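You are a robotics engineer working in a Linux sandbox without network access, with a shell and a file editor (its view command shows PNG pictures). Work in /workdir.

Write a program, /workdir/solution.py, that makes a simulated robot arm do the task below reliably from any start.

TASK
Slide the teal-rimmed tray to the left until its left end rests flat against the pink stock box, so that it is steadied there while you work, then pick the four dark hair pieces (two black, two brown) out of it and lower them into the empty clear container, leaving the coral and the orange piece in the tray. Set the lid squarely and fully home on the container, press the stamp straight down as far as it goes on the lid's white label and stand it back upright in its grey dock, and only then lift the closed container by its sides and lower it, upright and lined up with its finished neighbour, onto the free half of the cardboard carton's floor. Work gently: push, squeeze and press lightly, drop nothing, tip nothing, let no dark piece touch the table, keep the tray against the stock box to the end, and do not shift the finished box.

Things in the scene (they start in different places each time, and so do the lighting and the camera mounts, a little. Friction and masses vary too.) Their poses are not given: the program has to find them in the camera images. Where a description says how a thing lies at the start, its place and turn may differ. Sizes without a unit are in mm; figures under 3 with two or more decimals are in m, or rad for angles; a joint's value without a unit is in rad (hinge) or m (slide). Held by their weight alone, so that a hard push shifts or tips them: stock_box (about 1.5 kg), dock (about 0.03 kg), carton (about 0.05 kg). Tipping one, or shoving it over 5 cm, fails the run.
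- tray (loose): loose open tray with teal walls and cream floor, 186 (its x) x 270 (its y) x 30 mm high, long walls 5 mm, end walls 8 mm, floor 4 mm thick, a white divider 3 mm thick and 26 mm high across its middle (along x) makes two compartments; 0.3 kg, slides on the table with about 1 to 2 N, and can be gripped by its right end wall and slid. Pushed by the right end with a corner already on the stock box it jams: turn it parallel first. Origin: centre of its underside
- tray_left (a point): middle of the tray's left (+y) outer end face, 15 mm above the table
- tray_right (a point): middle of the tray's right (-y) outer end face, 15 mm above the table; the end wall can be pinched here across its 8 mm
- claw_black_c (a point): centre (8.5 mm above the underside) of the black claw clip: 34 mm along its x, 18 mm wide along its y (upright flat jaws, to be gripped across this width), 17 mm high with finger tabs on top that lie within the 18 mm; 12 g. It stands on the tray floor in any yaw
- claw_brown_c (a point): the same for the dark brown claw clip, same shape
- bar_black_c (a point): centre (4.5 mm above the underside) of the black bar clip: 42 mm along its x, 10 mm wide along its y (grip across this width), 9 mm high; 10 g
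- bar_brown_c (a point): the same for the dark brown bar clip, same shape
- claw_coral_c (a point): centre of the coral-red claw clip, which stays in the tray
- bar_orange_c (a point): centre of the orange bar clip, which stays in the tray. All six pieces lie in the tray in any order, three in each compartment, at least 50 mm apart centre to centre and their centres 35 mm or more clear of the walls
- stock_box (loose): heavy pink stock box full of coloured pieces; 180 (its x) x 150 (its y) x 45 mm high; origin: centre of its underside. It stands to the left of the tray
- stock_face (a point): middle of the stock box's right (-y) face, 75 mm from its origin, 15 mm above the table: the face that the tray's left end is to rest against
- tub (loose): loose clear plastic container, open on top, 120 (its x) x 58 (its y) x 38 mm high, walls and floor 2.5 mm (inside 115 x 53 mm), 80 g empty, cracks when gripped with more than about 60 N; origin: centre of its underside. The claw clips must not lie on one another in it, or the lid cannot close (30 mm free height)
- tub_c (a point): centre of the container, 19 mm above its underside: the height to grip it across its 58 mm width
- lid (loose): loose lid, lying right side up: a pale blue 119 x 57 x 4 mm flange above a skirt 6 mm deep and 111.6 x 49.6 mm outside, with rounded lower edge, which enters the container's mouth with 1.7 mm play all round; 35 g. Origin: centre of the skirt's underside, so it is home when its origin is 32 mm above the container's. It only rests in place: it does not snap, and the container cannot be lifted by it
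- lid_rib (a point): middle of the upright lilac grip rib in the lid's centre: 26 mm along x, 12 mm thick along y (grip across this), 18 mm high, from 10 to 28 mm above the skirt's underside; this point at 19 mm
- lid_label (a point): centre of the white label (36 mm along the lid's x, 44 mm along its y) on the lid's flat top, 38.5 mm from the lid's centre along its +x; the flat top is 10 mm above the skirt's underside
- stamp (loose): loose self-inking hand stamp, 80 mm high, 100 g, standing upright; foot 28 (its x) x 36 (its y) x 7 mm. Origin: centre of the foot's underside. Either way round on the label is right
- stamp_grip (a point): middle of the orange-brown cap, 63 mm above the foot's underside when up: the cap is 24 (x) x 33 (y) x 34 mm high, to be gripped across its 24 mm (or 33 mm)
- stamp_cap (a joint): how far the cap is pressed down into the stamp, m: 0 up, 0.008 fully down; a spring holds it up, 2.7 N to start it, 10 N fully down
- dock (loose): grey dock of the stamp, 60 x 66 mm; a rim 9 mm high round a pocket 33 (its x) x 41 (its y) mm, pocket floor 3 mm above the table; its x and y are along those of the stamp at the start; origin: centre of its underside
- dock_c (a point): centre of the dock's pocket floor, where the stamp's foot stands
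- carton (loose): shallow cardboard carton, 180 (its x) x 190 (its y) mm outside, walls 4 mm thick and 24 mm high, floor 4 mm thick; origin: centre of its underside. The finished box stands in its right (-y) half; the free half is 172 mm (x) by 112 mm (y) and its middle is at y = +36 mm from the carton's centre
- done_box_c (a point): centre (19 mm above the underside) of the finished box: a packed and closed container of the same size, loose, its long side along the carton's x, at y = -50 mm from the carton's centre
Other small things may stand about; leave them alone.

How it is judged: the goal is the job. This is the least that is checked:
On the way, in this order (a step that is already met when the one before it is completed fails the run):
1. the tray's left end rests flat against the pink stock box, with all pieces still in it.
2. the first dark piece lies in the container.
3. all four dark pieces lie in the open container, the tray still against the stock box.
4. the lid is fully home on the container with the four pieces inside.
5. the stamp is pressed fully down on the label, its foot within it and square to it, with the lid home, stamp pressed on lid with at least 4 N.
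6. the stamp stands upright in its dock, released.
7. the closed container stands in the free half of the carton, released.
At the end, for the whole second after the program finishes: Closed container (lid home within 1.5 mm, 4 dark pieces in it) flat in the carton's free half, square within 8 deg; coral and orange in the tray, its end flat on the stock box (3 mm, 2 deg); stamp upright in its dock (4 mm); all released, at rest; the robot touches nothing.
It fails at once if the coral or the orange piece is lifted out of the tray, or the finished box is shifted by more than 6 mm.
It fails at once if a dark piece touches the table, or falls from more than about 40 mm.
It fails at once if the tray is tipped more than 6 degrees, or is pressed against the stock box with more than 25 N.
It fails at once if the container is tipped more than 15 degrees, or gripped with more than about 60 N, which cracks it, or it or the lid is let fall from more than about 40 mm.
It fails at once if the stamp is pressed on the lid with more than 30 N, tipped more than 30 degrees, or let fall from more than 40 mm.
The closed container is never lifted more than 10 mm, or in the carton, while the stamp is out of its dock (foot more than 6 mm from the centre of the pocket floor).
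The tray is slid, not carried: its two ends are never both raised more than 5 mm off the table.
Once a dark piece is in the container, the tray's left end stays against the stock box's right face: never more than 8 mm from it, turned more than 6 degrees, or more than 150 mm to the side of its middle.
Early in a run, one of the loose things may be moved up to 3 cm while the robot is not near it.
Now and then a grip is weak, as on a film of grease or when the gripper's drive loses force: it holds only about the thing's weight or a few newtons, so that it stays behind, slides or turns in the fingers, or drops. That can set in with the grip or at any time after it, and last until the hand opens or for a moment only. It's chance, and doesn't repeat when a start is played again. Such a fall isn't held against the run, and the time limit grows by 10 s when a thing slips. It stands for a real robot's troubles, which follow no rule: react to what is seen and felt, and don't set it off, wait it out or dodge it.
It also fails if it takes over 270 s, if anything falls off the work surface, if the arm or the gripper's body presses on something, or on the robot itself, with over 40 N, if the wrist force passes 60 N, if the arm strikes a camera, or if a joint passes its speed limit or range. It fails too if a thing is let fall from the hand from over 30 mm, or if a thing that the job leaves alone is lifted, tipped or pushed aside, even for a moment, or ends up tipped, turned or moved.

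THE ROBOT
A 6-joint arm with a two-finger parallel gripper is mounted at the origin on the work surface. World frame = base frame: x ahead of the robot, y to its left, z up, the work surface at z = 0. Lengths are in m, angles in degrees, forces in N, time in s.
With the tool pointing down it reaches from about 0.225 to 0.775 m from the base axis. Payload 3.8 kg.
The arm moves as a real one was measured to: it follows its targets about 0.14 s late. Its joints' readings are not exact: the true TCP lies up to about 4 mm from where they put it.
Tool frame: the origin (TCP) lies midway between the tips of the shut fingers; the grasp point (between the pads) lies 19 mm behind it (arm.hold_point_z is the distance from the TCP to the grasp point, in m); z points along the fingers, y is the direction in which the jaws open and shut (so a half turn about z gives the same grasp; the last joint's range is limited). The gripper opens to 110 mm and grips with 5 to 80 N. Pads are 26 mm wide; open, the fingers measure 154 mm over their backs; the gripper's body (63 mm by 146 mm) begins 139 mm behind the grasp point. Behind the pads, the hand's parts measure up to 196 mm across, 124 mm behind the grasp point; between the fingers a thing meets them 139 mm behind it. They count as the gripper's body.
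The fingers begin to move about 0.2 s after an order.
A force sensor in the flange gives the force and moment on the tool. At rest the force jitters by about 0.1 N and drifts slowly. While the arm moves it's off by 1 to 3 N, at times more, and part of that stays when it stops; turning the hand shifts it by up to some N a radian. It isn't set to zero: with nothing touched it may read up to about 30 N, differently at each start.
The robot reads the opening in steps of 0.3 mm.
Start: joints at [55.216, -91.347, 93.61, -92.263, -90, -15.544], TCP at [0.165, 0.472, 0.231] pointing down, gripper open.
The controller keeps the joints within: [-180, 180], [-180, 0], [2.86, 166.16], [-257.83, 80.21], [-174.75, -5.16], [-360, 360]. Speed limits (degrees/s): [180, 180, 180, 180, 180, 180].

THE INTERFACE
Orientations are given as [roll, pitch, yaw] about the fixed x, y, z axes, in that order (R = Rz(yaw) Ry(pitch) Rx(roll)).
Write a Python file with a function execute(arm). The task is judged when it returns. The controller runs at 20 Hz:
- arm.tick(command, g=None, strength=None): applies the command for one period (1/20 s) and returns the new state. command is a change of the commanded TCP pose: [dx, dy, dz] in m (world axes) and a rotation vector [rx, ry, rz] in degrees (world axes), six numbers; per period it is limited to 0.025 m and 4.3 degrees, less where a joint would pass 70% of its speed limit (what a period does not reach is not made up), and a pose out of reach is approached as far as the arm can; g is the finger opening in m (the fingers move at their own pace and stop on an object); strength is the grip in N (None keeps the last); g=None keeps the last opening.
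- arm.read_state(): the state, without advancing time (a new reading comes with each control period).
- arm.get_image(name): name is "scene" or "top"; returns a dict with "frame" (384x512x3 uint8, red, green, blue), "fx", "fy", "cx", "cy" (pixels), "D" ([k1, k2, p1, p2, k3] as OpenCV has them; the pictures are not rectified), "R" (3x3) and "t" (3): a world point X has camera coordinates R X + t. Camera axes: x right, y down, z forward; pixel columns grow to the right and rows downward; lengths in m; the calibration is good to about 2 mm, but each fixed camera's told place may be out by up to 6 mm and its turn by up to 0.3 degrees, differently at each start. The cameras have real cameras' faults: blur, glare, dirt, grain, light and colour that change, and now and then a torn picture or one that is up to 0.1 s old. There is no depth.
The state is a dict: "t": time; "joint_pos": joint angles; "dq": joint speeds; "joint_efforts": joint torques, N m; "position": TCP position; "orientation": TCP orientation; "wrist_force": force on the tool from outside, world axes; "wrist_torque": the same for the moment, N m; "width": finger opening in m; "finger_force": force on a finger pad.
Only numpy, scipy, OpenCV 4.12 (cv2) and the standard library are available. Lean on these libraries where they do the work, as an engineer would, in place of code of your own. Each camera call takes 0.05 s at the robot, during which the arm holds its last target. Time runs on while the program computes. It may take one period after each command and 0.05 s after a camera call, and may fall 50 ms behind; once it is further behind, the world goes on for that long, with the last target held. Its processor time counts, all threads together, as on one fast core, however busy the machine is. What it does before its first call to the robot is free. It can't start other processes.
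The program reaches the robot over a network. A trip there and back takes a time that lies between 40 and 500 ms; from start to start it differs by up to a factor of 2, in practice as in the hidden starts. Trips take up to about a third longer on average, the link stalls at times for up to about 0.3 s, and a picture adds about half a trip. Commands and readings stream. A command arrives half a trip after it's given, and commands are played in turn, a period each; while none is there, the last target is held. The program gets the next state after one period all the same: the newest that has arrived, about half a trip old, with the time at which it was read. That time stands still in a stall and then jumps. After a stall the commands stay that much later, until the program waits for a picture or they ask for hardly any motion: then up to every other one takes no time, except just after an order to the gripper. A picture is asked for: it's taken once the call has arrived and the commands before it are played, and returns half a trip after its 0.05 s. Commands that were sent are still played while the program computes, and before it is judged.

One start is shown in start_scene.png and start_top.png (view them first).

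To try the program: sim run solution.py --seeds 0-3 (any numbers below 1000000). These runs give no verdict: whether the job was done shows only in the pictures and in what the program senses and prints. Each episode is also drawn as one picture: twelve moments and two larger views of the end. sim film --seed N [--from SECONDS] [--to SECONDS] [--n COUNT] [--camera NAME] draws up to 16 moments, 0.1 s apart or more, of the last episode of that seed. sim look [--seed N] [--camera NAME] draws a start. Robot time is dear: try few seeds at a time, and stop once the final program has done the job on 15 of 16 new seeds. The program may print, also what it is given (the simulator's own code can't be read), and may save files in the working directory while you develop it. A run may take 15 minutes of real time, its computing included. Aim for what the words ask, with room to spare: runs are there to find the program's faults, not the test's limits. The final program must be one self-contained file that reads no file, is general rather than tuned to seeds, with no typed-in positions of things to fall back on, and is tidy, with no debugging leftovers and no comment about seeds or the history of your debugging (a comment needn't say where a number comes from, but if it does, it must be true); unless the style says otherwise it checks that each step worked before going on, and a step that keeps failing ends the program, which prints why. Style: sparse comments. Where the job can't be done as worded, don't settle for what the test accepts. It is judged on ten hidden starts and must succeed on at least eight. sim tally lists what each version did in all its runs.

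View /workdir/start_scene.png

View /workdir/start_top.png

```bash
cd /workdir; ls -la; sim --help; sim run --help; sim look --help; sim film --help; nproc; python3 -V
```

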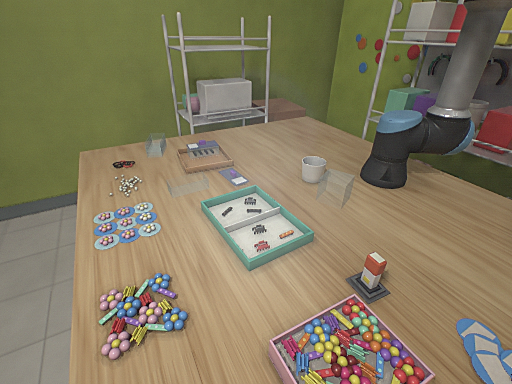

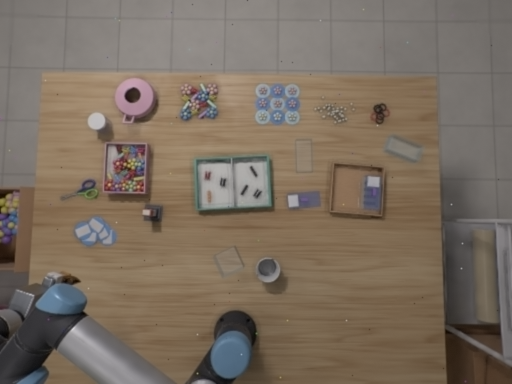

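```text
total 528
drwxr-xr-x  3 agent agent   4096 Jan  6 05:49 .
drwxr-xr-x 23 root  root    4096 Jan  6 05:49 ..
drwxr-xr-x  2 agent agent   4096 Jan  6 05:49 pics
-rw-r--r--  1 agent agent 334916 Jan  1  1970 start_scene.png
-rw-r--r--  1 agent agent 192017 Jan  1  1970 start_top.png
usage: sim [-h] {run,look,film,tally} ...

positional arguments:
  {run,look,film,tally}

options:
  -h, --help            show this help message and exit
usage: sim run [-h] [--seeds SEEDS] [--film] program

positional arguments:
  program

options:
  -h, --help     show this help message and exit
  --seeds SEEDS
  --film
usage: sim look [-h] [--seed SEED] [--camera CAMERA]

options:
  -h, --help       show this help message and exit
  --seed SEED
  --camera CAMERA
usage: sim film [-h] [--seed SEED] [--from START] [--to STOP] [--n N]
                [--camera CAMERA]

options:
  -h, --help       show this help message and exit
  --seed SEED
  --from START
  --to STOP
  --n N
  --camera CAMERA
4
Python 3.13.15
```

```bash
cd /workdir; mkdir -p dev; cat > dev/grab.py <<'E'
import numpy as np, pickle, time
def execute(arm):
    s=arm.read_state(); print(s, arm.hold_point_z, [a for a in dir(arm) if a[0]!='_'])
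    out=[]
    for i in range(6):
        for n in('top','scene'):
            im=arm.get_image(n); im['name']=n; im['time']=arm.read_state()['t']; out.append(im)
    for im in out[:2]: print({k:v for k,v in im.items() if k!='frame'})
    print([round(im['time'],2) for im in out])
    pickle.dump(out,open('/workdir/dev/g_%d.pkl'%int(time.time()*1000),'wb'))
E
time sim run dev/grab.py --seeds 0-1; ls dev pics; sim look --seed 2; sim tally
python3 -c "
import cv2
a=cv2.imread('start_top.png')[110:300,80:430];cv2.imwrite('dev/a.png',cv2.resize(a,None,fx=4,fy=4,interpolation=cv2.INTER_CUBIC))
a=cv2.imread('start_scene.png')[120:384,130:450];cv2.imwrite('dev/b.png',cv2.resize(a,None,fx=4,fy=4,interpolation=cv2.INTER_CUBIC))"
```

View /workdir/dev/a.png

View /workdir/dev/b.png

```text
seed 0: ran (3.62 s)
  peaks (forces smoothed over 0.04 s; joint_speed as a share of its limit): {'wrist_N': 0.02, 'joint_speed': 0.0}
  printed:
    {'t': 0.0, 'joint_pos': array([ 55.21571353, -91.34711964,  93.61053212, -92.26362293,
           -90.00021046, -15.5454909 ]), 'dq': array([ 0.02169717, -0.02465101, -0.09474756,  0.02958254, -0.08941878,
            0.00401105]), 'joint_efforts': array([ 4.75565451e-02, -2.34472539e+01, -2.45434535e+01, -2.86453682e+00,
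           -1.74040932e-02,  2.31863116e-02]), 'position': array([0.16475252, 0.47207087, 0.23110136]), 'orientation': array([-1.79999741e+02,  1.46356363e-04, -1.09238796e+02]), 'wrist_force': array([ 2.70478127,  4.88584007, -8.16383131]), 'wrist_torque': array([ 0.21296744, -0.02817412,  0.05426081]), 'finger_force': 0.0, 'width': 0.11055000000000001} 0.0189 ['PlanningError', 'get_image', 'hold_point_z', 'read_state', 'tick']
    {'fx': 338.336, 'fy': 338.336, 'cx': 255.5, 'cy': 191.5, 'D': array([-0.05,  0.06,  0.  ,  0.  ,  0.  ]), 'R': array([[-0.00735069, -0.99997081,  0.00208586],
           [-0.99670292,  0.00715808, -0.0808211 ],
           [ 0.08080381, -0.00267307, -0.99672644]]), 't': array([-0.05801081,  0.50315862,  1.16881333]), 'name': 'top', 'time': 0.15}
    {'fx': 264.21333333333337, 'fy': 264.21333333333337, 'cx': 255.5, 'cy': 191.5, 'D': array([-0.0033,  0.0014,  0.    ,  0.    ,  0.    ]), 'R': array([[-0.88411827,  0.46718836,  0.00836215],
           [ 0.25216603,  0.49211839, -0.83320573],
           [-0.39337919, -0.73454375, -0.55289989]]), 't': array([ 0.4501824 , -0.04966998,  0.93318666]), 'name': 'scene', 'time': 0.3833}
    [0.15, 0.38, 0.57, 0.77, 0.97, 1.16, 1.34, 1.52, 1.71, 1.9, 2.09, 2.27]
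seed 1: ran (3.45 s)
  peaks (forces smoothed over 0.04 s; joint_speed as a share of its limit): {'wrist_N': 0.02, 'joint_speed': 0.0}
  printed:
    {'t': 0.0, 'joint_pos': array([ 55.21571353, -91.34643209,  93.60984457, -92.26362293,
           -90.00021046, -15.5441158 ]), 'dq': array([-0.01305319, -0.00015443, -0.0873359 ,  0.04840549,  0.00728063,
            0.04785803]), 'joint_efforts': array([  0.06016928, -23.52352305, -24.51466687,  -2.85589925,
             0.04686762,   0.05408407]), 'position': array([0.16475542, 0.47207505, 0.23110148]), 'orientation': array([-1.79999741e+02,  1.46362583e-04, -1.09240171e+02]), 'wrist_force': array([ 0.64117762, -4.88080005, -2.1111707 ]), 'wrist_torque': array([ 0.00938721, -0.02014511,  0.058017  ]), 'finger_force': 0.0, 'width': 0.11055000000000001} 0.0189 ['PlanningError', 'get_image', 'hold_point_z', 'read_state', 'tick']
    {'fx': 338.336, 'fy': 338.336, 'cx': 255.5, 'cy': 191.5, 'D': array([-0.05,  0.06,  0.  ,  0.  ,  0.  ]), 'R': array([[-2.01216907e-02, -9.99794263e-01, -2.55918972e-03],
           [-9.95690602e-01,  2.02707424e-02, -9.04948749e-02],
           [ 9.05281335e-02,  7.27251271e-04, -9.95893633e-01]]), 't': array([-0.03693454,  0.49943916,  1.18660385]), 'name': 'top', 'time': 0.1333}
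    {'fx': 264.21333333333337, 'fy': 264.21333333333337, 'cx': 255.5, 'cy': 191.5, 'D': array([-0.0033,  0.0014,  0.    ,  0.    ,  0.    ]), 'R': array([[-0.87022624,  0.4926161 ,  0.00597286],
           [ 0.26022777,  0.46992978, -0.84347348],
           [-0.41831543, -0.73245845, -0.53713762]]), 't': array([ 0.4410098 , -0.06305162,  0.90898657]), 'name': 'scene', 'time': 0.3083}
    [0.13, 0.31, 0.49, 0.67, 0.85, 1.02, 1.21, 1.38, 1.56, 1.74, 1.92, 2.11]
2 run
dev:
g_1799214821595.pkl
g_1799214822640.pkl
grab.py

pics:
picture: /workdir/pics/look_1.png
version 1, dev/grab.py: 2 runs, on seeds 0-1; peak wrist force 0 N, highest fall 0 mm, largest shift of a thing to be left alone 0 mm
The program as it stands hasn't run.

real	0m13.920s
user	0m0.034s
sys	0m0.011s
```

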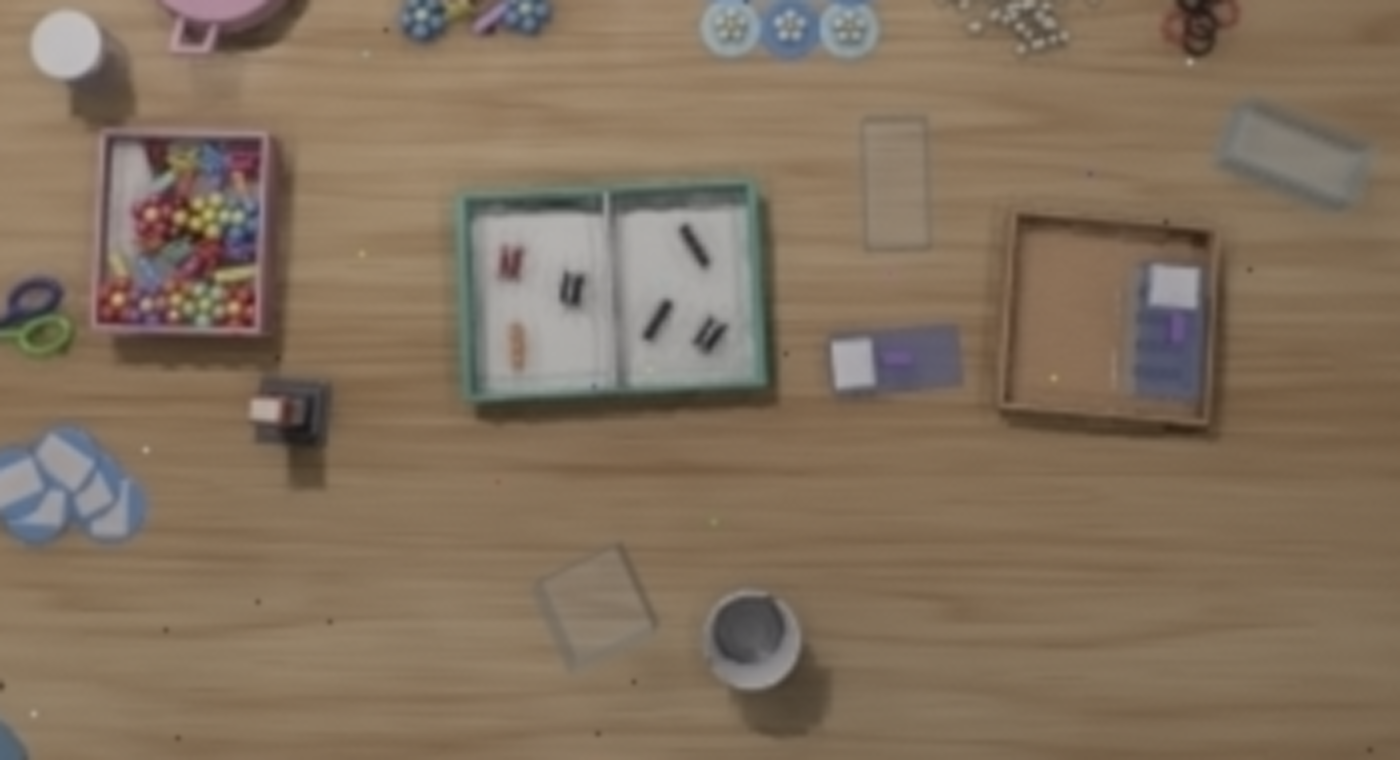

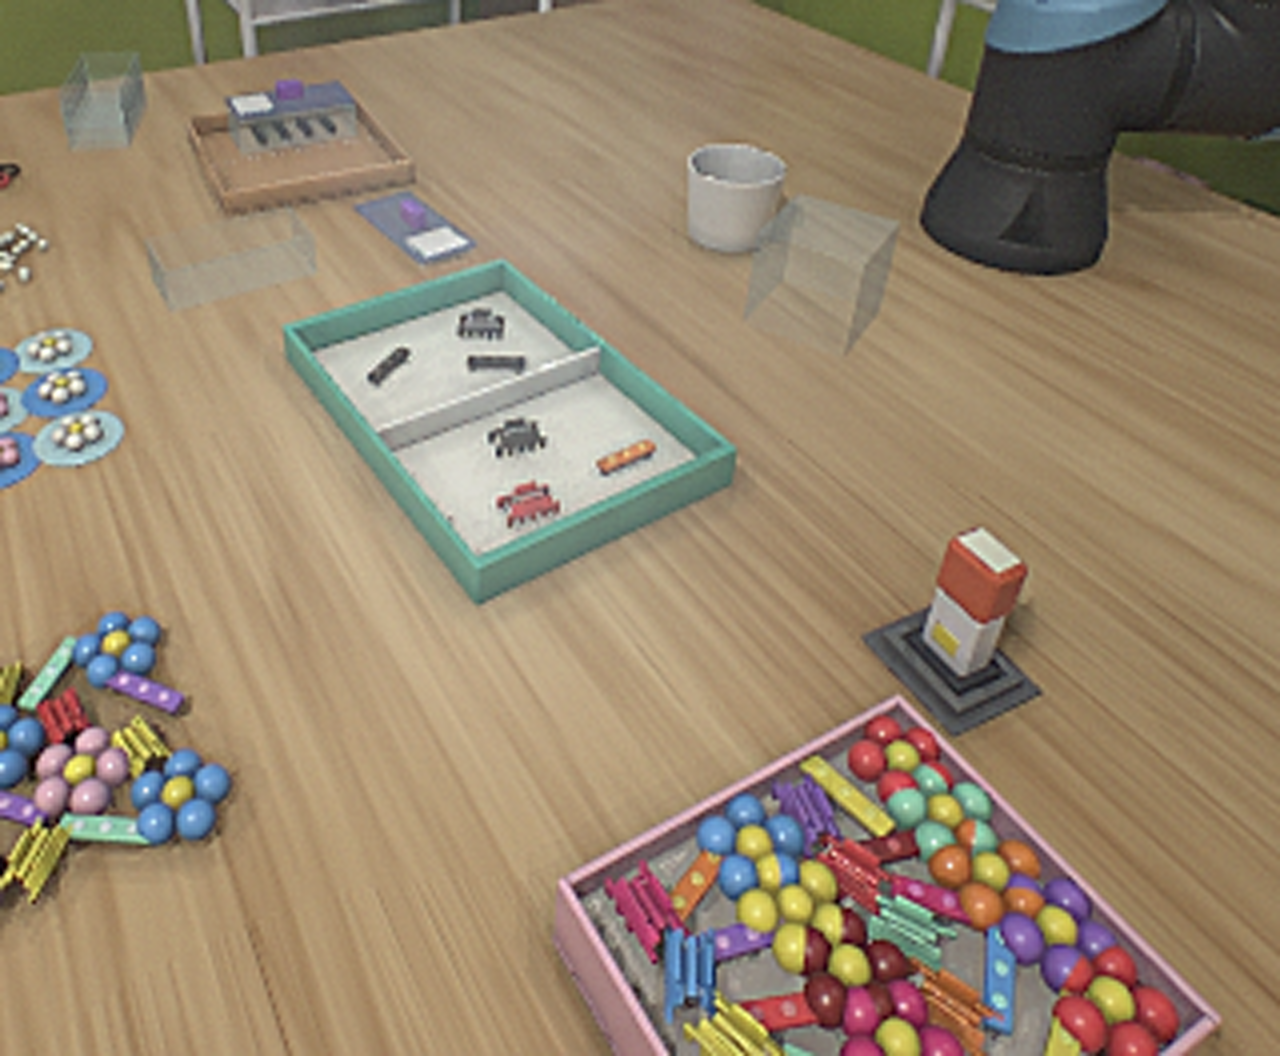

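```bash
cd /workdir; ls dev pics; sed -i 's/^    s=arm.read_state(); print.*/    s=arm.read_state()/; /for im in out\[:2\]/d; s/range(6)/range(4)/' dev/grab.py; sim run dev/grab.py --seeds 2-19 | grep '\[' ; i=0; for f in $(ls dev/g_1*.pkl); do mv $f dev/s$i.pkl; i=$((i+1)); done; ls dev pics
cat > dev/m.py <<'E'
import pickle,cv2,numpy as np
T=[];S=[]
for i in range(20):
    d=pickle.load(open(f'dev/s{i}.pkl','rb'))
    T.append(cv2.resize(d[0]['frame'][70:320,50:450,::-1],None,fx=1.2,fy=1.2));S.append(d[1]['frame'][100:,40:,::-1])
    print(i,[np.round(-im['R'].T@im['t'],3) for im in d[:2]])
cv2.imwrite('dev/a.png',np.vstack([np.hstack(T[k:k+4]) for k in range(0,20,4)]))
cv2.imwrite('dev/b.png',np.vstack([np.hstack(S[k:k+4]) for k in range(0,20,4)]))
E
python3 dev/m.py
```

View /workdir/dev/a.png

View /workdir/dev/b.png

```text
dev:
a.png
b.png
g_1799214821595.pkl
g_1799214822640.pkl
grab.py

pics:
look_1.png
    [0.13, 0.32, 0.5, 0.68, 0.86, 1.04, 1.22, 1.38]
    [0.12, 0.29, 0.47, 0.63, 0.8, 0.97, 1.14, 1.32]
    [0.15, 0.34, 0.54, 0.73, 0.93, 1.12, 1.31, 1.49]
    [0.17, 0.38, 0.6, 0.81, 1.02, 1.24, 1.45, 1.66]
    [0.15, 0.35, 0.55, 0.75, 0.95, 1.32, 1.54, 1.75]
    [0.13, 0.29, 0.45, 0.62, 0.78, 0.96, 1.12, 1.27]
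    [0.12, 0.26, 0.39, 0.53, 0.68, 0.82, 0.97, 1.11]
    [0.15, 0.37, 0.57, 0.72, 0.98, 1.19, 1.4, 1.6]
    [0.11, 0.26, 0.42, 0.56, 0.7, 0.83, 1.07, 1.23]
    [0.11, 0.24, 0.38, 0.52, 0.66, 0.79, 0.93, 1.07]
    [0.12, 0.27, 0.42, 0.57, 0.72, 0.87, 1.02, 1.17]
    [0.14, 0.32, 0.49, 0.67, 0.85, 1.02, 1.2, 1.38]
    [0.15, 0.33, 0.52, 0.71, 0.89, 1.06, 1.24, 1.43]
    [0.15, 0.32, 0.51, 0.69, 0.88, 1.07, 1.24, 1.43]
    [0.12, 0.28, 0.41, 0.57, 0.72, 0.86, 1.0, 1.15]
    [0.13, 0.31, 0.48, 0.66, 0.83, 1.01, 1.18, 1.36]
    [0.15, 0.33, 0.53, 0.72, 0.91, 1.09, 1.28, 1.48]
    [0.11, 0.25, 0.38, 0.53, 0.66, 0.8, 0.93, 1.07]
dev:
a.png
b.png
grab.py
s0.pkl
s1.pkl
s10.pkl
s11.pkl
s12.pkl
s13.pkl
s14.pkl
s15.pkl
s16.pkl
s17.pkl
s18.pkl
s19.pkl
s2.pkl
s3.pkl
s4.pkl
s5.pkl
s6.pkl
s7.pkl
s8.pkl
s9.pkl

pics:
look_1.png
0 [array([ 0.407, -0.058,  1.206]), array([0.778, 0.5  , 0.471])]
1 [array([ 0.389, -0.048,  1.227]), array([0.78 , 0.478, 0.432])]
2 [array([ 0.401, -0.031,  1.232]), array([0.797, 0.506, 0.457])]
3 [array([ 0.39 , -0.061,  1.23 ]), array([0.794, 0.515, 0.457])]
4 [array([ 0.414, -0.048,  1.233]), array([0.796, 0.49 , 0.458])]
5 [array([ 0.399, -0.036,  1.218]), array([0.784, 0.487, 0.457])]
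6 [array([ 0.386, -0.057,  1.211]), array([0.772, 0.482, 0.432])]
7 [array([ 0.421, -0.039,  1.223]), array([0.811, 0.499, 0.431])]
8 [array([ 0.426, -0.062,  1.22 ]), array([0.779, 0.494, 0.463])]
9 [array([ 0.399, -0.049,  1.232]), array([0.785, 0.507, 0.444])]
10 [array([ 0.426, -0.058,  1.237]), array([0.781, 0.504, 0.455])]
11 [array([ 0.396, -0.056,  1.237]), array([0.772, 0.516, 0.456])]
12 [array([ 0.409, -0.041,  1.22 ]), array([0.784, 0.505, 0.466])]
13 [array([ 0.423, -0.051,  1.233]), array([0.802, 0.501, 0.46 ])]
14 [array([ 0.42 , -0.048,  1.224]), array([0.796, 0.489, 0.45 ])]
15 [array([ 0.4  , -0.071,  1.229]), array([0.802, 0.496, 0.443])]
16 [array([ 0.397, -0.044,  1.232]), array([0.78 , 0.475, 0.442])]
17 [array([ 0.427, -0.036,  1.217]), array([0.791, 0.484, 0.456])]
18 [array([ 0.41 , -0.065,  1.23 ]), array([0.79 , 0.503, 0.437])]
19 [array([ 0.423, -0.056,  1.226]), array([0.806, 0.494, 0.446])]
```

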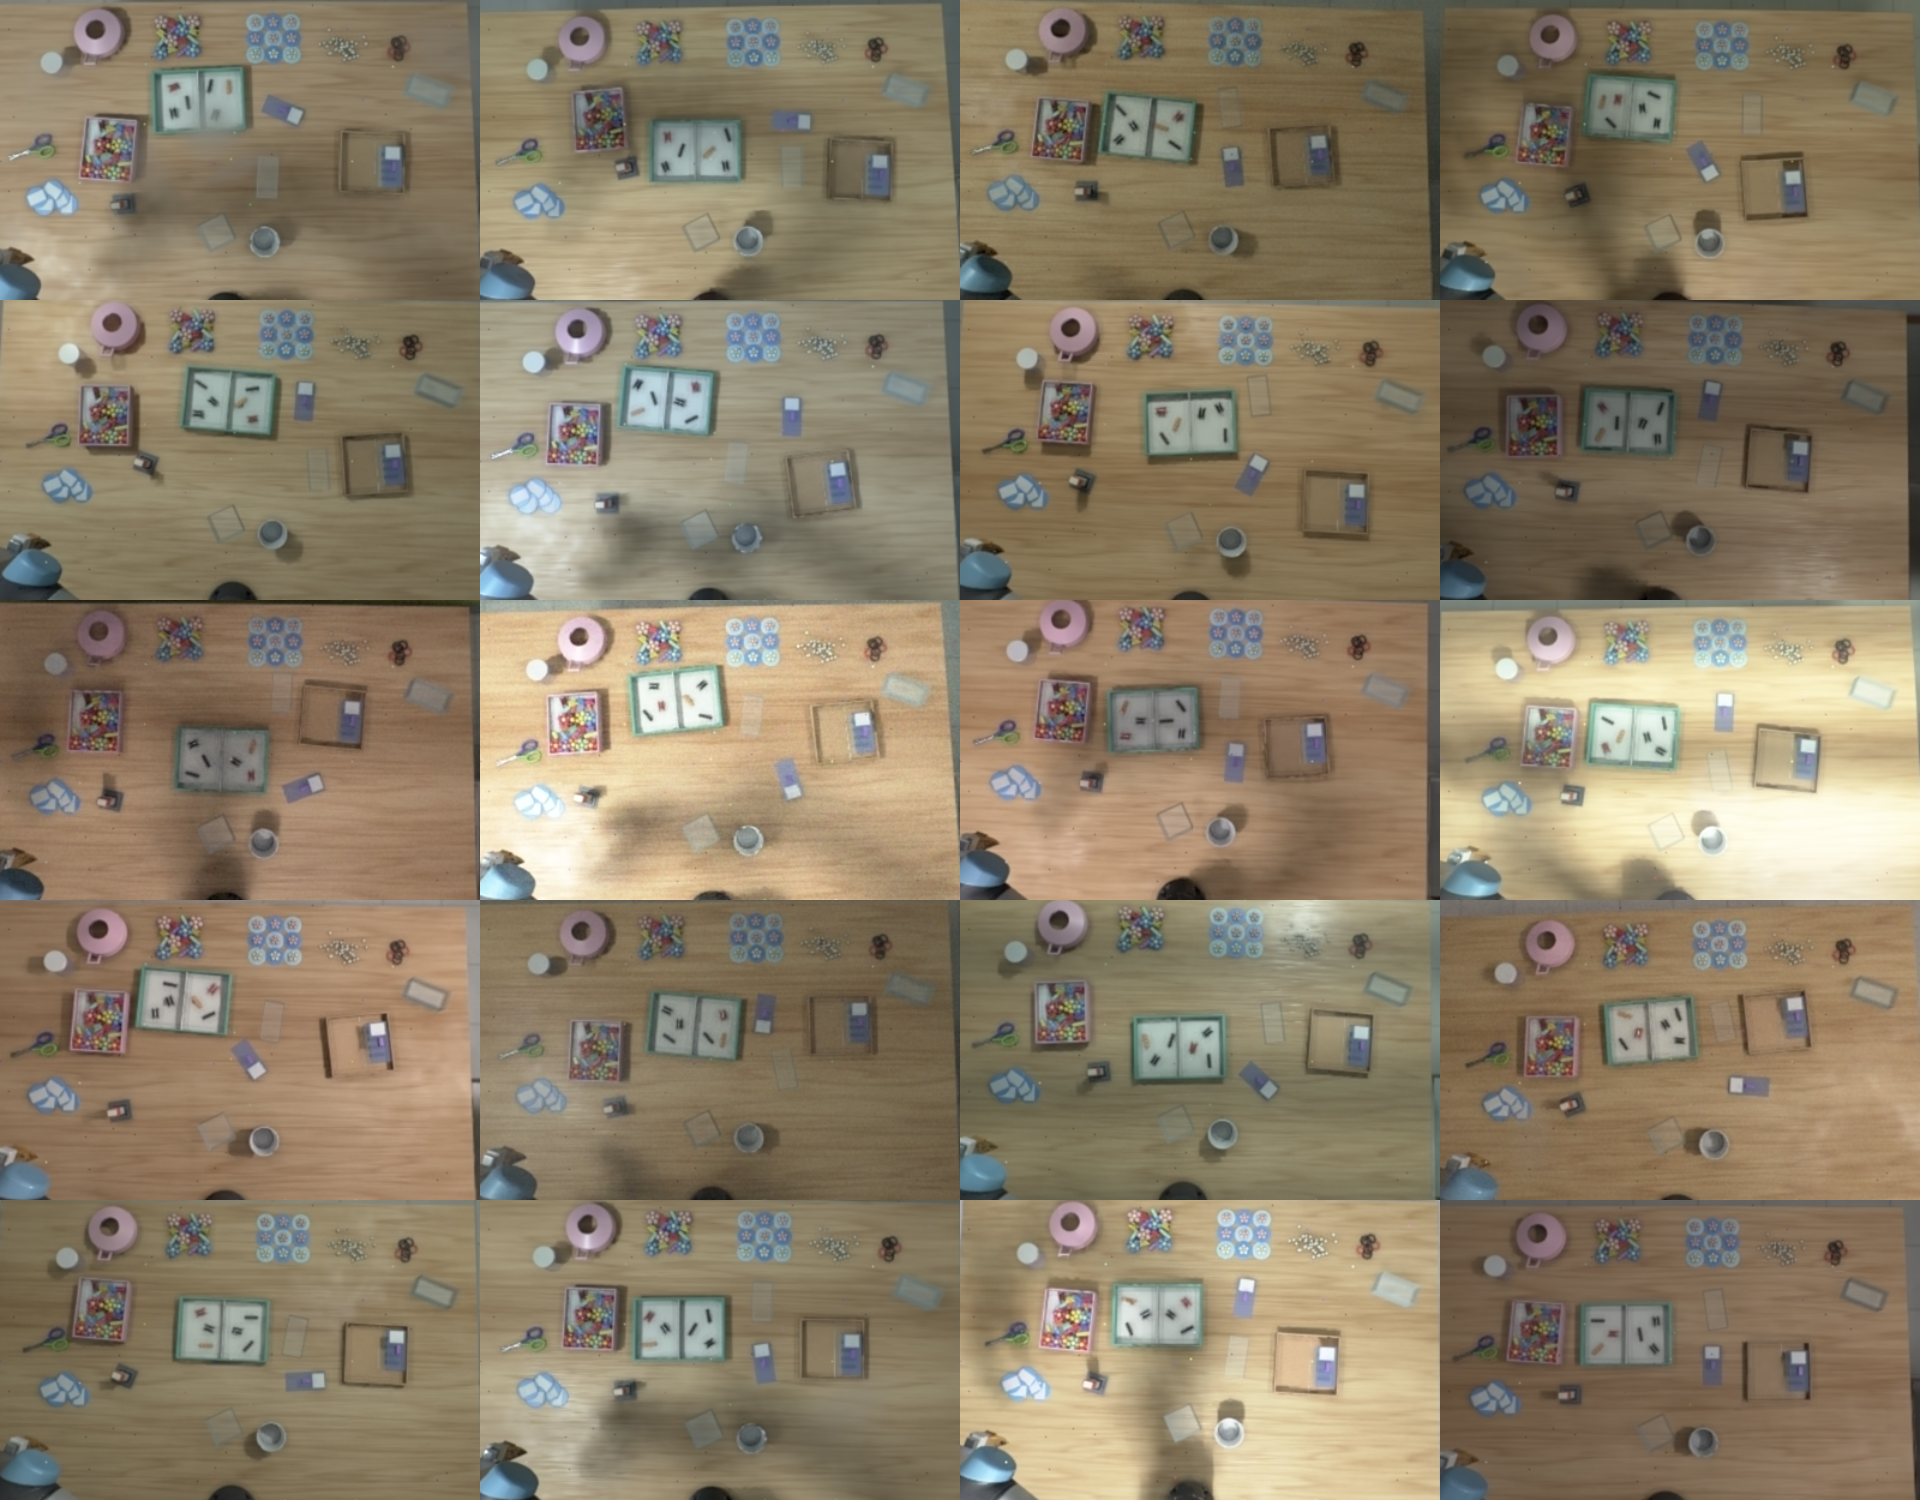

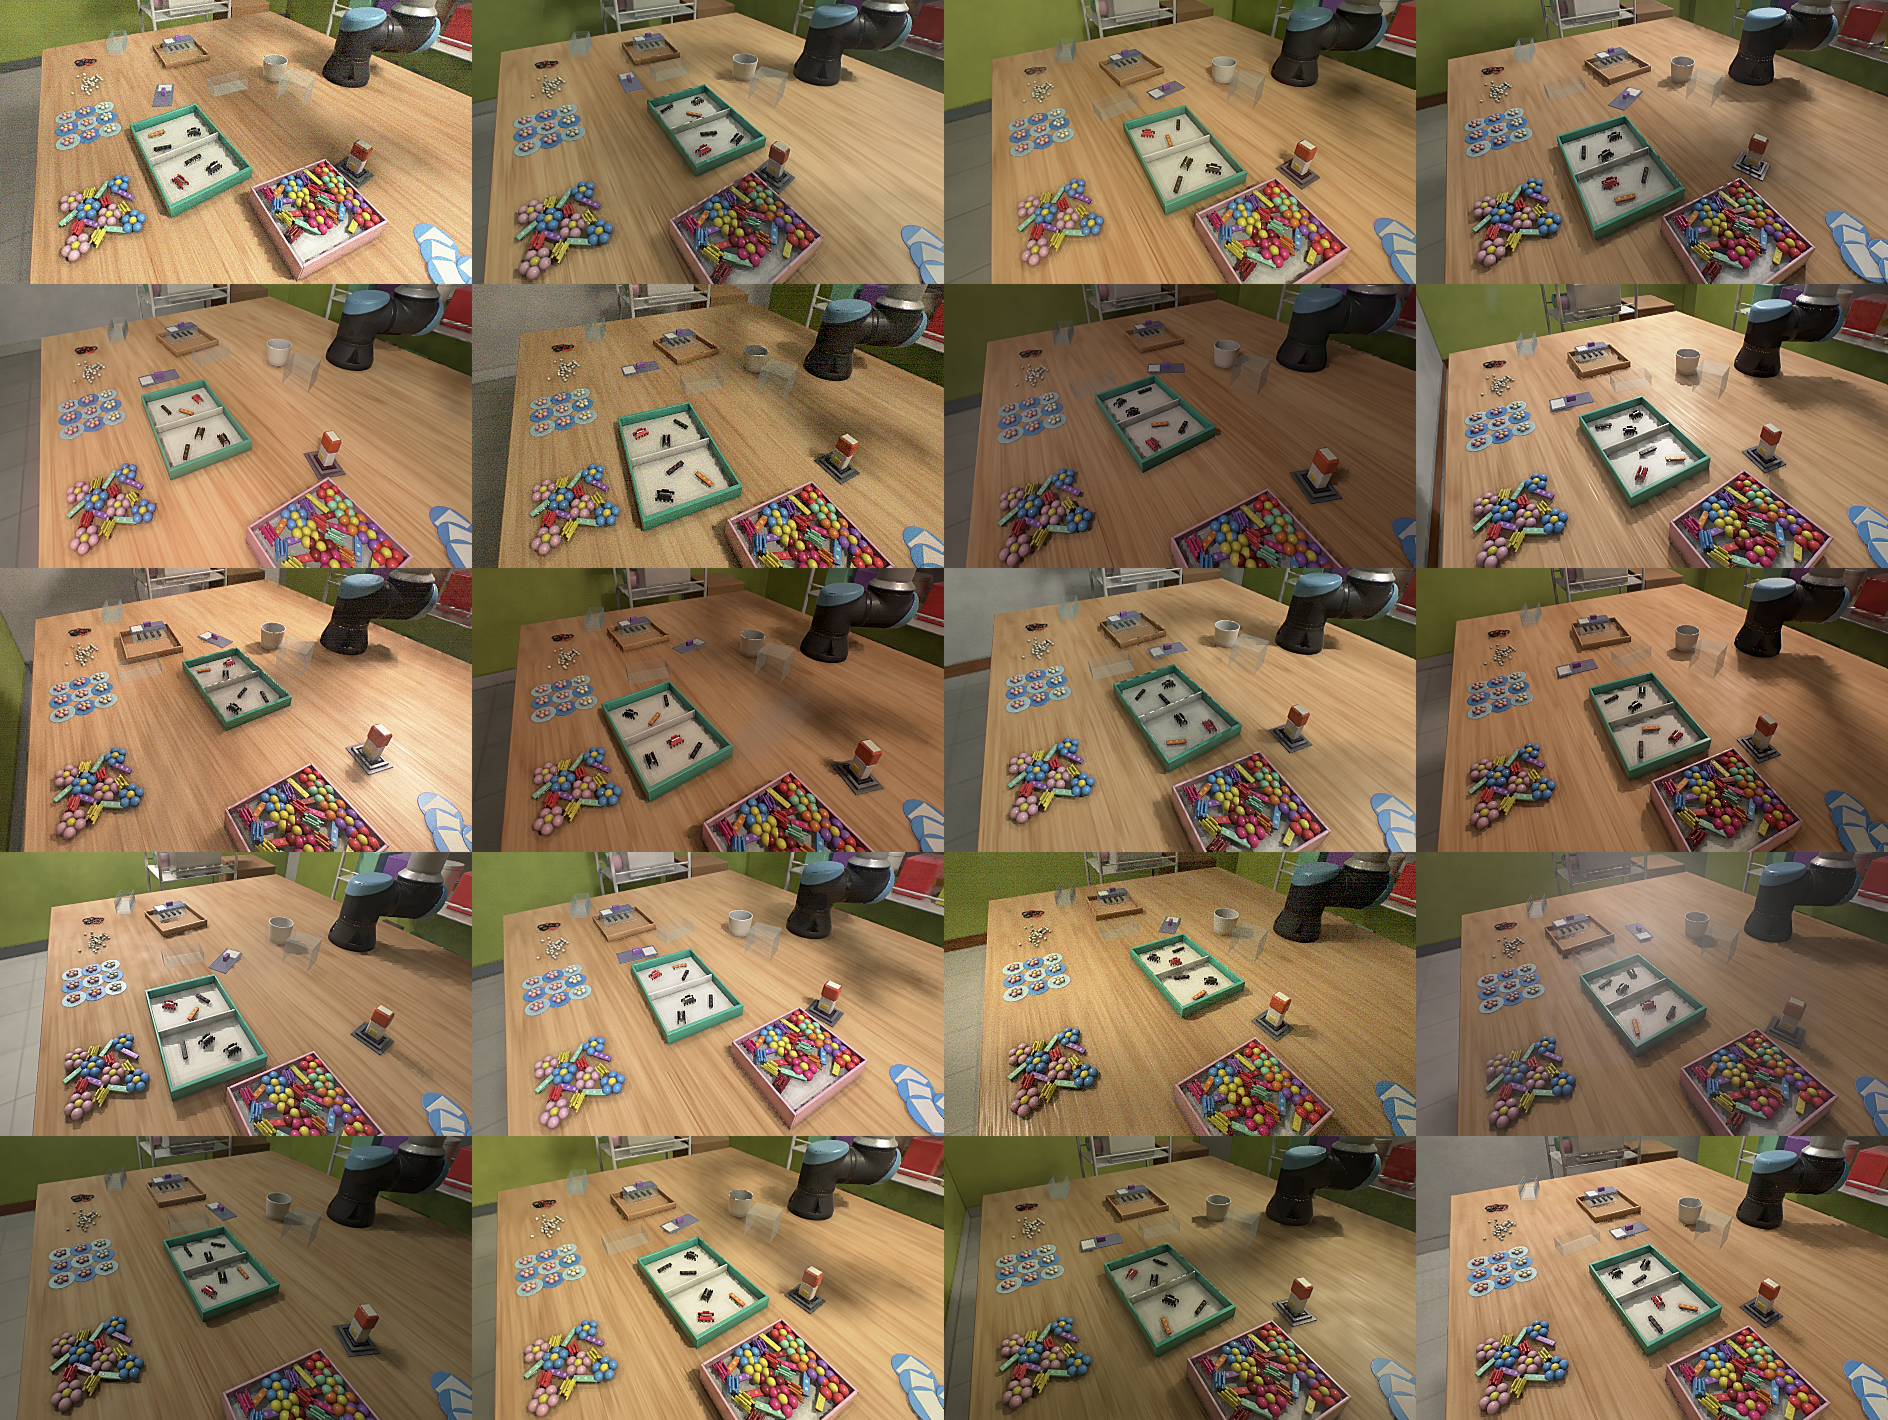

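```bash
cd /workdir; cat > dev/probe.py <<'E'
import numpy as np, pickle
from scipy.spatial.transform import Rotation as Ro
def execute(arm):
    s=arm.read_state(); P=np.array(s['position']); Y=[s['orientation'][2]]
    log=[];ims=[]
    def tick(d,dy=0,g=None,st=None):
        s=arm.tick([*d,0,0,dy],g,st); P[:]+=d; Y[0]+=dy; log.append((P.copy(),Y[0],g,s)); return s
    def wait(n,g=None,st=None):
        for i in range(n): s=tick(np.zeros(3),0,g if i==0 else None,st)
        return s
    def go(p,y,v=.25):
        d=np.array(p)-P; dy=y-Y[0]; n=int(max(np.linalg.norm(d)/v,abs(dy)/45,.4)*20)
        u=np.diff((1-np.cos(np.linspace(0,np.pi,n+1)))/2)
        for k in u: tick(d*k,dy*k)
        s=wait(8); print(round(s['t'],2),P,Y,s['position']-P,s['orientation'],s['wrist_force'],s['joint_pos'].round())
    def shot():
        for n in('scene','top'):
            im=arm.get_image(n); im['s']=arm.read_state(); ims.append(im)
    np.set_printoptions(precision=4,suppress=True,linewidth=200)
    go([.63,.27,.33],-123); shot(); wait(25,.03); shot(); wait(15,0,20); shot()
    go([.63,.27,.33],-213); shot()
    go([.55,.15,.06],-180); shot()
    go([.3,.15,.05],-180); shot()
    go([.3,.15,.008],-180); f0=wait(4)['wrist_force']
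    for i in range(80):
        s=tick(np.array([0,0,-.0002])); 
        if s['wrist_force'][2]-f0[2]>4: break
    wait(12); shot()
    go([.3,.15,.15],-180)
    go([.3,.3,.15],-180); shot()
    go([.25,-.4,.15],-180); shot()
    pickle.dump((log,ims),open('/workdir/dev/probe.pkl','wb'))
E
sim run dev/probe.py --seeds 6
cat > dev/m.py <<'E'
import pickle,cv2,numpy as np
np.set_printoptions(precision=2,suppress=True,linewidth=200)
log,ims=pickle.load(open('dev/probe.pkl','rb'))
for P,Y,g,s in log:
    if P[2]<.006 or (3.0<s['t']<5.8): print('%.2f'%s['t'],'%.1f %.2f'%(P[2]*1e3,s['position'][2]*1e3),s['wrist_force'],g,'%.1f %.1f'%(s['width']*1e3,s['finger_force']))
F=[i['frame'][...,::-1] for i in ims]
cv2.imwrite('dev/a.png',np.hstack([cv2.resize(f[0:170,200:360],None,fx=3,fy=3,interpolation=cv2.INTER_CUBIC) for f in F[0:8:2]]))
cv2.imwrite('dev/b.png',np.vstack([np.hstack([F[k] for k in r]) for r in ([0,1,8,9],[12,13,15,17])]))
E
python3 dev/m.py; sim look --camera x
```

View /workdir/dev/a.png

View /workdir/dev/b.png

```text
seed 6: ran (24.15 s)
  peaks (forces smoothed over 0.04 s; joint_speed as a share of its limit): {'wrist_N': 16.87, 'joint_speed': 0.46}
  printed:
    2.4 [0.63 0.27 0.33] [np.float64(-122.99999999999999)] [-0.0011  0.0004 -0.0004] [ 179.9993   -0.0058 -122.9788] [-1.9885  6.443   0.362 ] [ 12. -61.  41. -70. -90. -45.]
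    8.1 [0.63 0.27 0.33] [np.float64(-213.0)] [-0.  0. -0.] [-179.9995   -0.0002  147.0279] [-1.4166  0.2651  0.9461] [ 12. -61.  41. -70. -90.  45.]
    10.12 [0.55 0.15 0.06] [np.float64(-179.9999999999999)] [0.     0.0001 0.0001] [-179.9988   -0.0101  179.9691] [-0.1427  3.0457  1.3156] [   2.  -76.  102. -116.  -90.    2.]
    11.93 [0.3  0.15 0.05] [np.float64(-179.9999999999999)] [0.0003 0.     0.0001] [-179.9999    0.0147 -179.9972] [0.2224 2.0865 0.7766] [   3. -110.  136. -116.  -90.    3.]
    13.22 [0.3   0.15  0.008] [np.float64(-180.0)] [-0.0001  0.      0.0002] [179.9995  -0.0122 179.9993] [0.3935 2.6165 1.0474] [   3. -106.  140. -125.  -90.    3.]
    17.73 [0.3  0.15 0.15] [np.float64(-180.0)] [ 0.0004  0.     -0.0018] [ 179.9965    0.0703 -179.9986] [0.0423 2.2455 0.9502] [   3. -115.  124.  -99.  -90.    3.]
    18.73 [0.3  0.3  0.15] [np.float64(-180.0)] [-0.0001 -0.0004 -0.    ] [-179.9981   -0.008  -179.9773] [0.4512 2.1003 0.9467] [  27. -101.  114. -103.  -90.   27.]
    22.38 [ 0.25 -0.4   0.15] [np.float64(-180.0)] [ 0.      0.0008 -0.    ] [179.9958  -0.0021 179.9917] [-0.2511  2.1153  0.7295] [ -74.  -94.  108. -104.  -90.  -74.]
seed 6 drawn, picture: /workdir/pics/film_21_6.png
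1 run
3.04 330.0 330.00 [-2.05  6.28  0.67] None 110.6 0.0
3.09 330.0 329.99 [-1.76  6.09  0.32] None 110.6 0.0
3.14 330.0 329.99 [-1.26  6.2   0.46] None 110.6 0.0
3.19 330.0 330.00 [-1.74  6.33  0.58] None 101.5 0.0
3.24 330.0 329.99 [-2.15  6.33  0.63] None 84.4 0.0
3.28 330.0 330.00 [-1.75  6.26  0.83] None 68.3 0.0
3.34 330.0 330.00 [-1.85  6.86  0.49] None 44.9 0.0
3.39 330.0 330.00 [-1.39  6.26  0.44] None 35.2 0.0
3.44 330.0 329.99 [-1.79  6.48  0.61] None 31.8 0.0
3.49 330.0 329.99 [-1.68  6.24  0.47] None 30.5 0.0
3.54 330.0 330.00 [-1.92  6.4   0.74] None 30.1 0.0
3.59 330.0 329.99 [-1.56  6.19  0.48] None 30.1 0.0
3.64 330.0 330.00 [-1.81  6.23  0.59] None 30.1 0.0
3.69 330.0 330.01 [-1.69  6.12  0.74] None 30.1 0.0
3.73 330.0 330.00 [-1.41  6.32  0.82] None 30.1 0.0
3.79 330.0 330.00 [-1.73  6.3   0.89] None 30.1 0.0
3.84 330.0 330.00 [-1.8   5.98  0.62] None 30.1 0.0
3.89 330.0 330.00 [-1.55  6.24  0.57] None 30.1 0.0
3.94 330.0 330.00 [-1.88  6.15  0.44] None 30.1 0.0
3.99 330.0 329.99 [-1.67  6.37  0.57] None 30.1 0.0
4.04 330.0 329.99 [-1.52  6.28  0.3 ] None 30.1 0.0
4.09 330.0 329.99 [-1.56  6.3   0.28] None 30.1 0.0
4.58 330.0 330.00 [-1.44  6.37  0.88] 0 30.1 0.0
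4.63 330.0 329.99 [-1.86  6.28  0.5 ] None 30.1 0.0
4.68 330.0 330.00 [-2.01  5.82  0.52] None 30.1 0.0
4.73 330.0 330.00 [-1.96  6.32  0.33] None 30.1 0.0
4.78 330.0 329.99 [-1.79  6.06  0.81] None 30.1 0.0
4.83 330.0 329.99 [-1.75  6.4   0.5 ] None 30.1 0.0
4.88 330.0 330.00 [-1.95  6.39  0.62] None 20.8 0.0
4.93 330.0 330.00 [-1.79  5.97  0.74] None 7.7 0.0
4.98 330.0 330.00 [-1.91  6.2   0.33] None 2.7 0.0
5.03 330.0 329.99 [-1.79  6.03  0.57] None 1.0 0.0
5.08 330.0 329.99 [-1.87  6.08  0.33] None 0.3 0.0
5.13 330.0 329.99 [-1.84  6.12  0.58] None 0.3 0.0
5.18 330.0 329.99 [-1.9   6.3   0.58] None 0.3 0.0
5.23 330.0 329.99 [-1.76  6.42  0.29] None 0.3 0.0
5.28 330.0 330.00 [-1.9   5.99  0.68] None 0.3 0.0
5.75 330.0 329.99 [-1.86  6.22  0.45] None 0.3 0.0
13.93 6.0 6.95 [-0.15  1.72  0.78] None 0.3 0.0
13.97 5.8 6.74 [-0.17  2.    0.91] None 0.3 0.0
14.03 5.6 6.53 [0.22 2.1  0.58] None 0.3 0.0
14.07 5.4 6.34 [-0.3   1.96  0.97] None 0.3 0.0
14.12 5.2 6.14 [0.21 2.39 1.02] None 0.3 0.0
14.18 5.0 5.94 [0.22 2.55 1.12] None 0.3 0.0
14.22 4.8 5.74 [0.17 2.33 0.84] None 0.3 0.0
14.28 4.6 5.54 [0.01 2.15 0.89] None 0.3 0.0
14.32 4.4 5.34 [-0.01  2.79  1.03] None 0.3 0.0
14.38 4.2 5.14 [0.3  2.06 1.07] None 0.3 0.0
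14.43 4.0 4.94 [-0.34  2.49  1.29] None 0.3 0.0
14.47 3.8 4.74 [0.14 2.54 1.15] None 0.3 0.0
14.53 3.6 4.53 [-0.17  2.5   1.46] None 0.3 0.0
14.57 3.4 4.38 [0.13 2.48 1.29] None 0.3 0.0
14.62 3.2 4.14 [-0.43  2.47  1.12] None 0.3 0.0
14.67 3.0 3.98 [-0.11  2.37  1.47] None 0.3 0.0
14.72 2.8 3.74 [-0.11  2.43  1.63] None 0.3 0.0
14.77 2.6 3.58 [0.02 2.56 1.57] None 0.3 0.0
14.82 2.4 3.34 [-0.35  2.1   1.26] None 0.3 0.0
14.88 2.2 3.14 [0.21 2.32 1.58] None 0.3 0.0
14.93 2.0 2.93 [0.11 2.35 1.28] None 0.3 0.0
14.97 1.8 2.74 [0.   2.78 1.57] None 0.3 0.0
15.02 1.6 2.57 [-0.15  2.56  1.5 ] None 0.3 0.0
15.07 1.4 2.37 [0.01 2.49 1.43] None 0.3 0.0
15.12 1.2 2.13 [0.3  2.79 1.48] None 0.3 0.0
15.18 1.0 1.94 [-0.16  2.28  1.14] None 0.3 0.0
15.22 0.8 1.74 [0.4  2.57 1.35] None 0.3 0.0
15.27 0.6 1.57 [0.12 2.56 1.31] None 0.3 0.0
15.32 0.4 1.34 [-0.02  2.23  1.32] None 0.3 0.0
15.38 0.2 1.14 [0.2  2.44 1.54] None 0.3 0.0
15.43 -0.0 0.93 [0.35 2.5  1.46] None 0.3 0.0
15.47 -0.2 0.74 [0.05 2.54 1.5 ] None 0.3 0.0
15.53 -0.4 0.53 [0.3  2.43 1.44] None 0.3 0.0
15.57 -0.6 0.34 [0.04 2.56 1.36] None 0.3 0.0
15.62 -0.8 0.14 [-0.12  2.31  2.12] None 0.3 0.3
15.68 -1.0 -0.03 [-0.13  2.22  3.74] None 0.3 1.1
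15.72 -1.2 -0.18 [-0.93  2.65  5.48] None 0.3 2.2
15.78 -1.2 -0.33 [-1.72  2.72  8.27] None 0.3 3.4
15.82 -1.2 -0.47 [-2.71  2.29 10.21] None 0.3 4.6
15.88 -1.2 -0.61 [-3.85  1.96 12.8 ] None 0.3 5.9
15.93 -1.2 -0.71 [-4.27  2.03 14.65] None 0.3 7.0
15.97 -1.2 -0.76 [-4.86  2.1  16.29] None 0.3 7.5
16.02 -1.2 -0.78 [-5.04  2.18 16.55] None 0.3 7.7
16.07 -1.2 -0.79 [-5.3   1.91 16.67] None 0.3 7.9
16.12 -1.2 -0.80 [-5.29  1.76 16.85] None 0.3 7.9
16.18 -1.2 -0.80 [-5.37  2.13 17.03] None 0.3 7.9
16.23 -1.2 -0.80 [-5.68  1.87 16.57] None 0.3 7.9
16.27 -1.2 -0.81 [-5.29  2.14 16.77] None 0.3 7.9
16.32 -1.2 -0.80 [-5.18  2.15 16.93] None 0.3 7.9
16.78 1.4 -0.80 [-5.26  1.91 16.82] None 0.3 7.9
refused: cameras: scene, top
```

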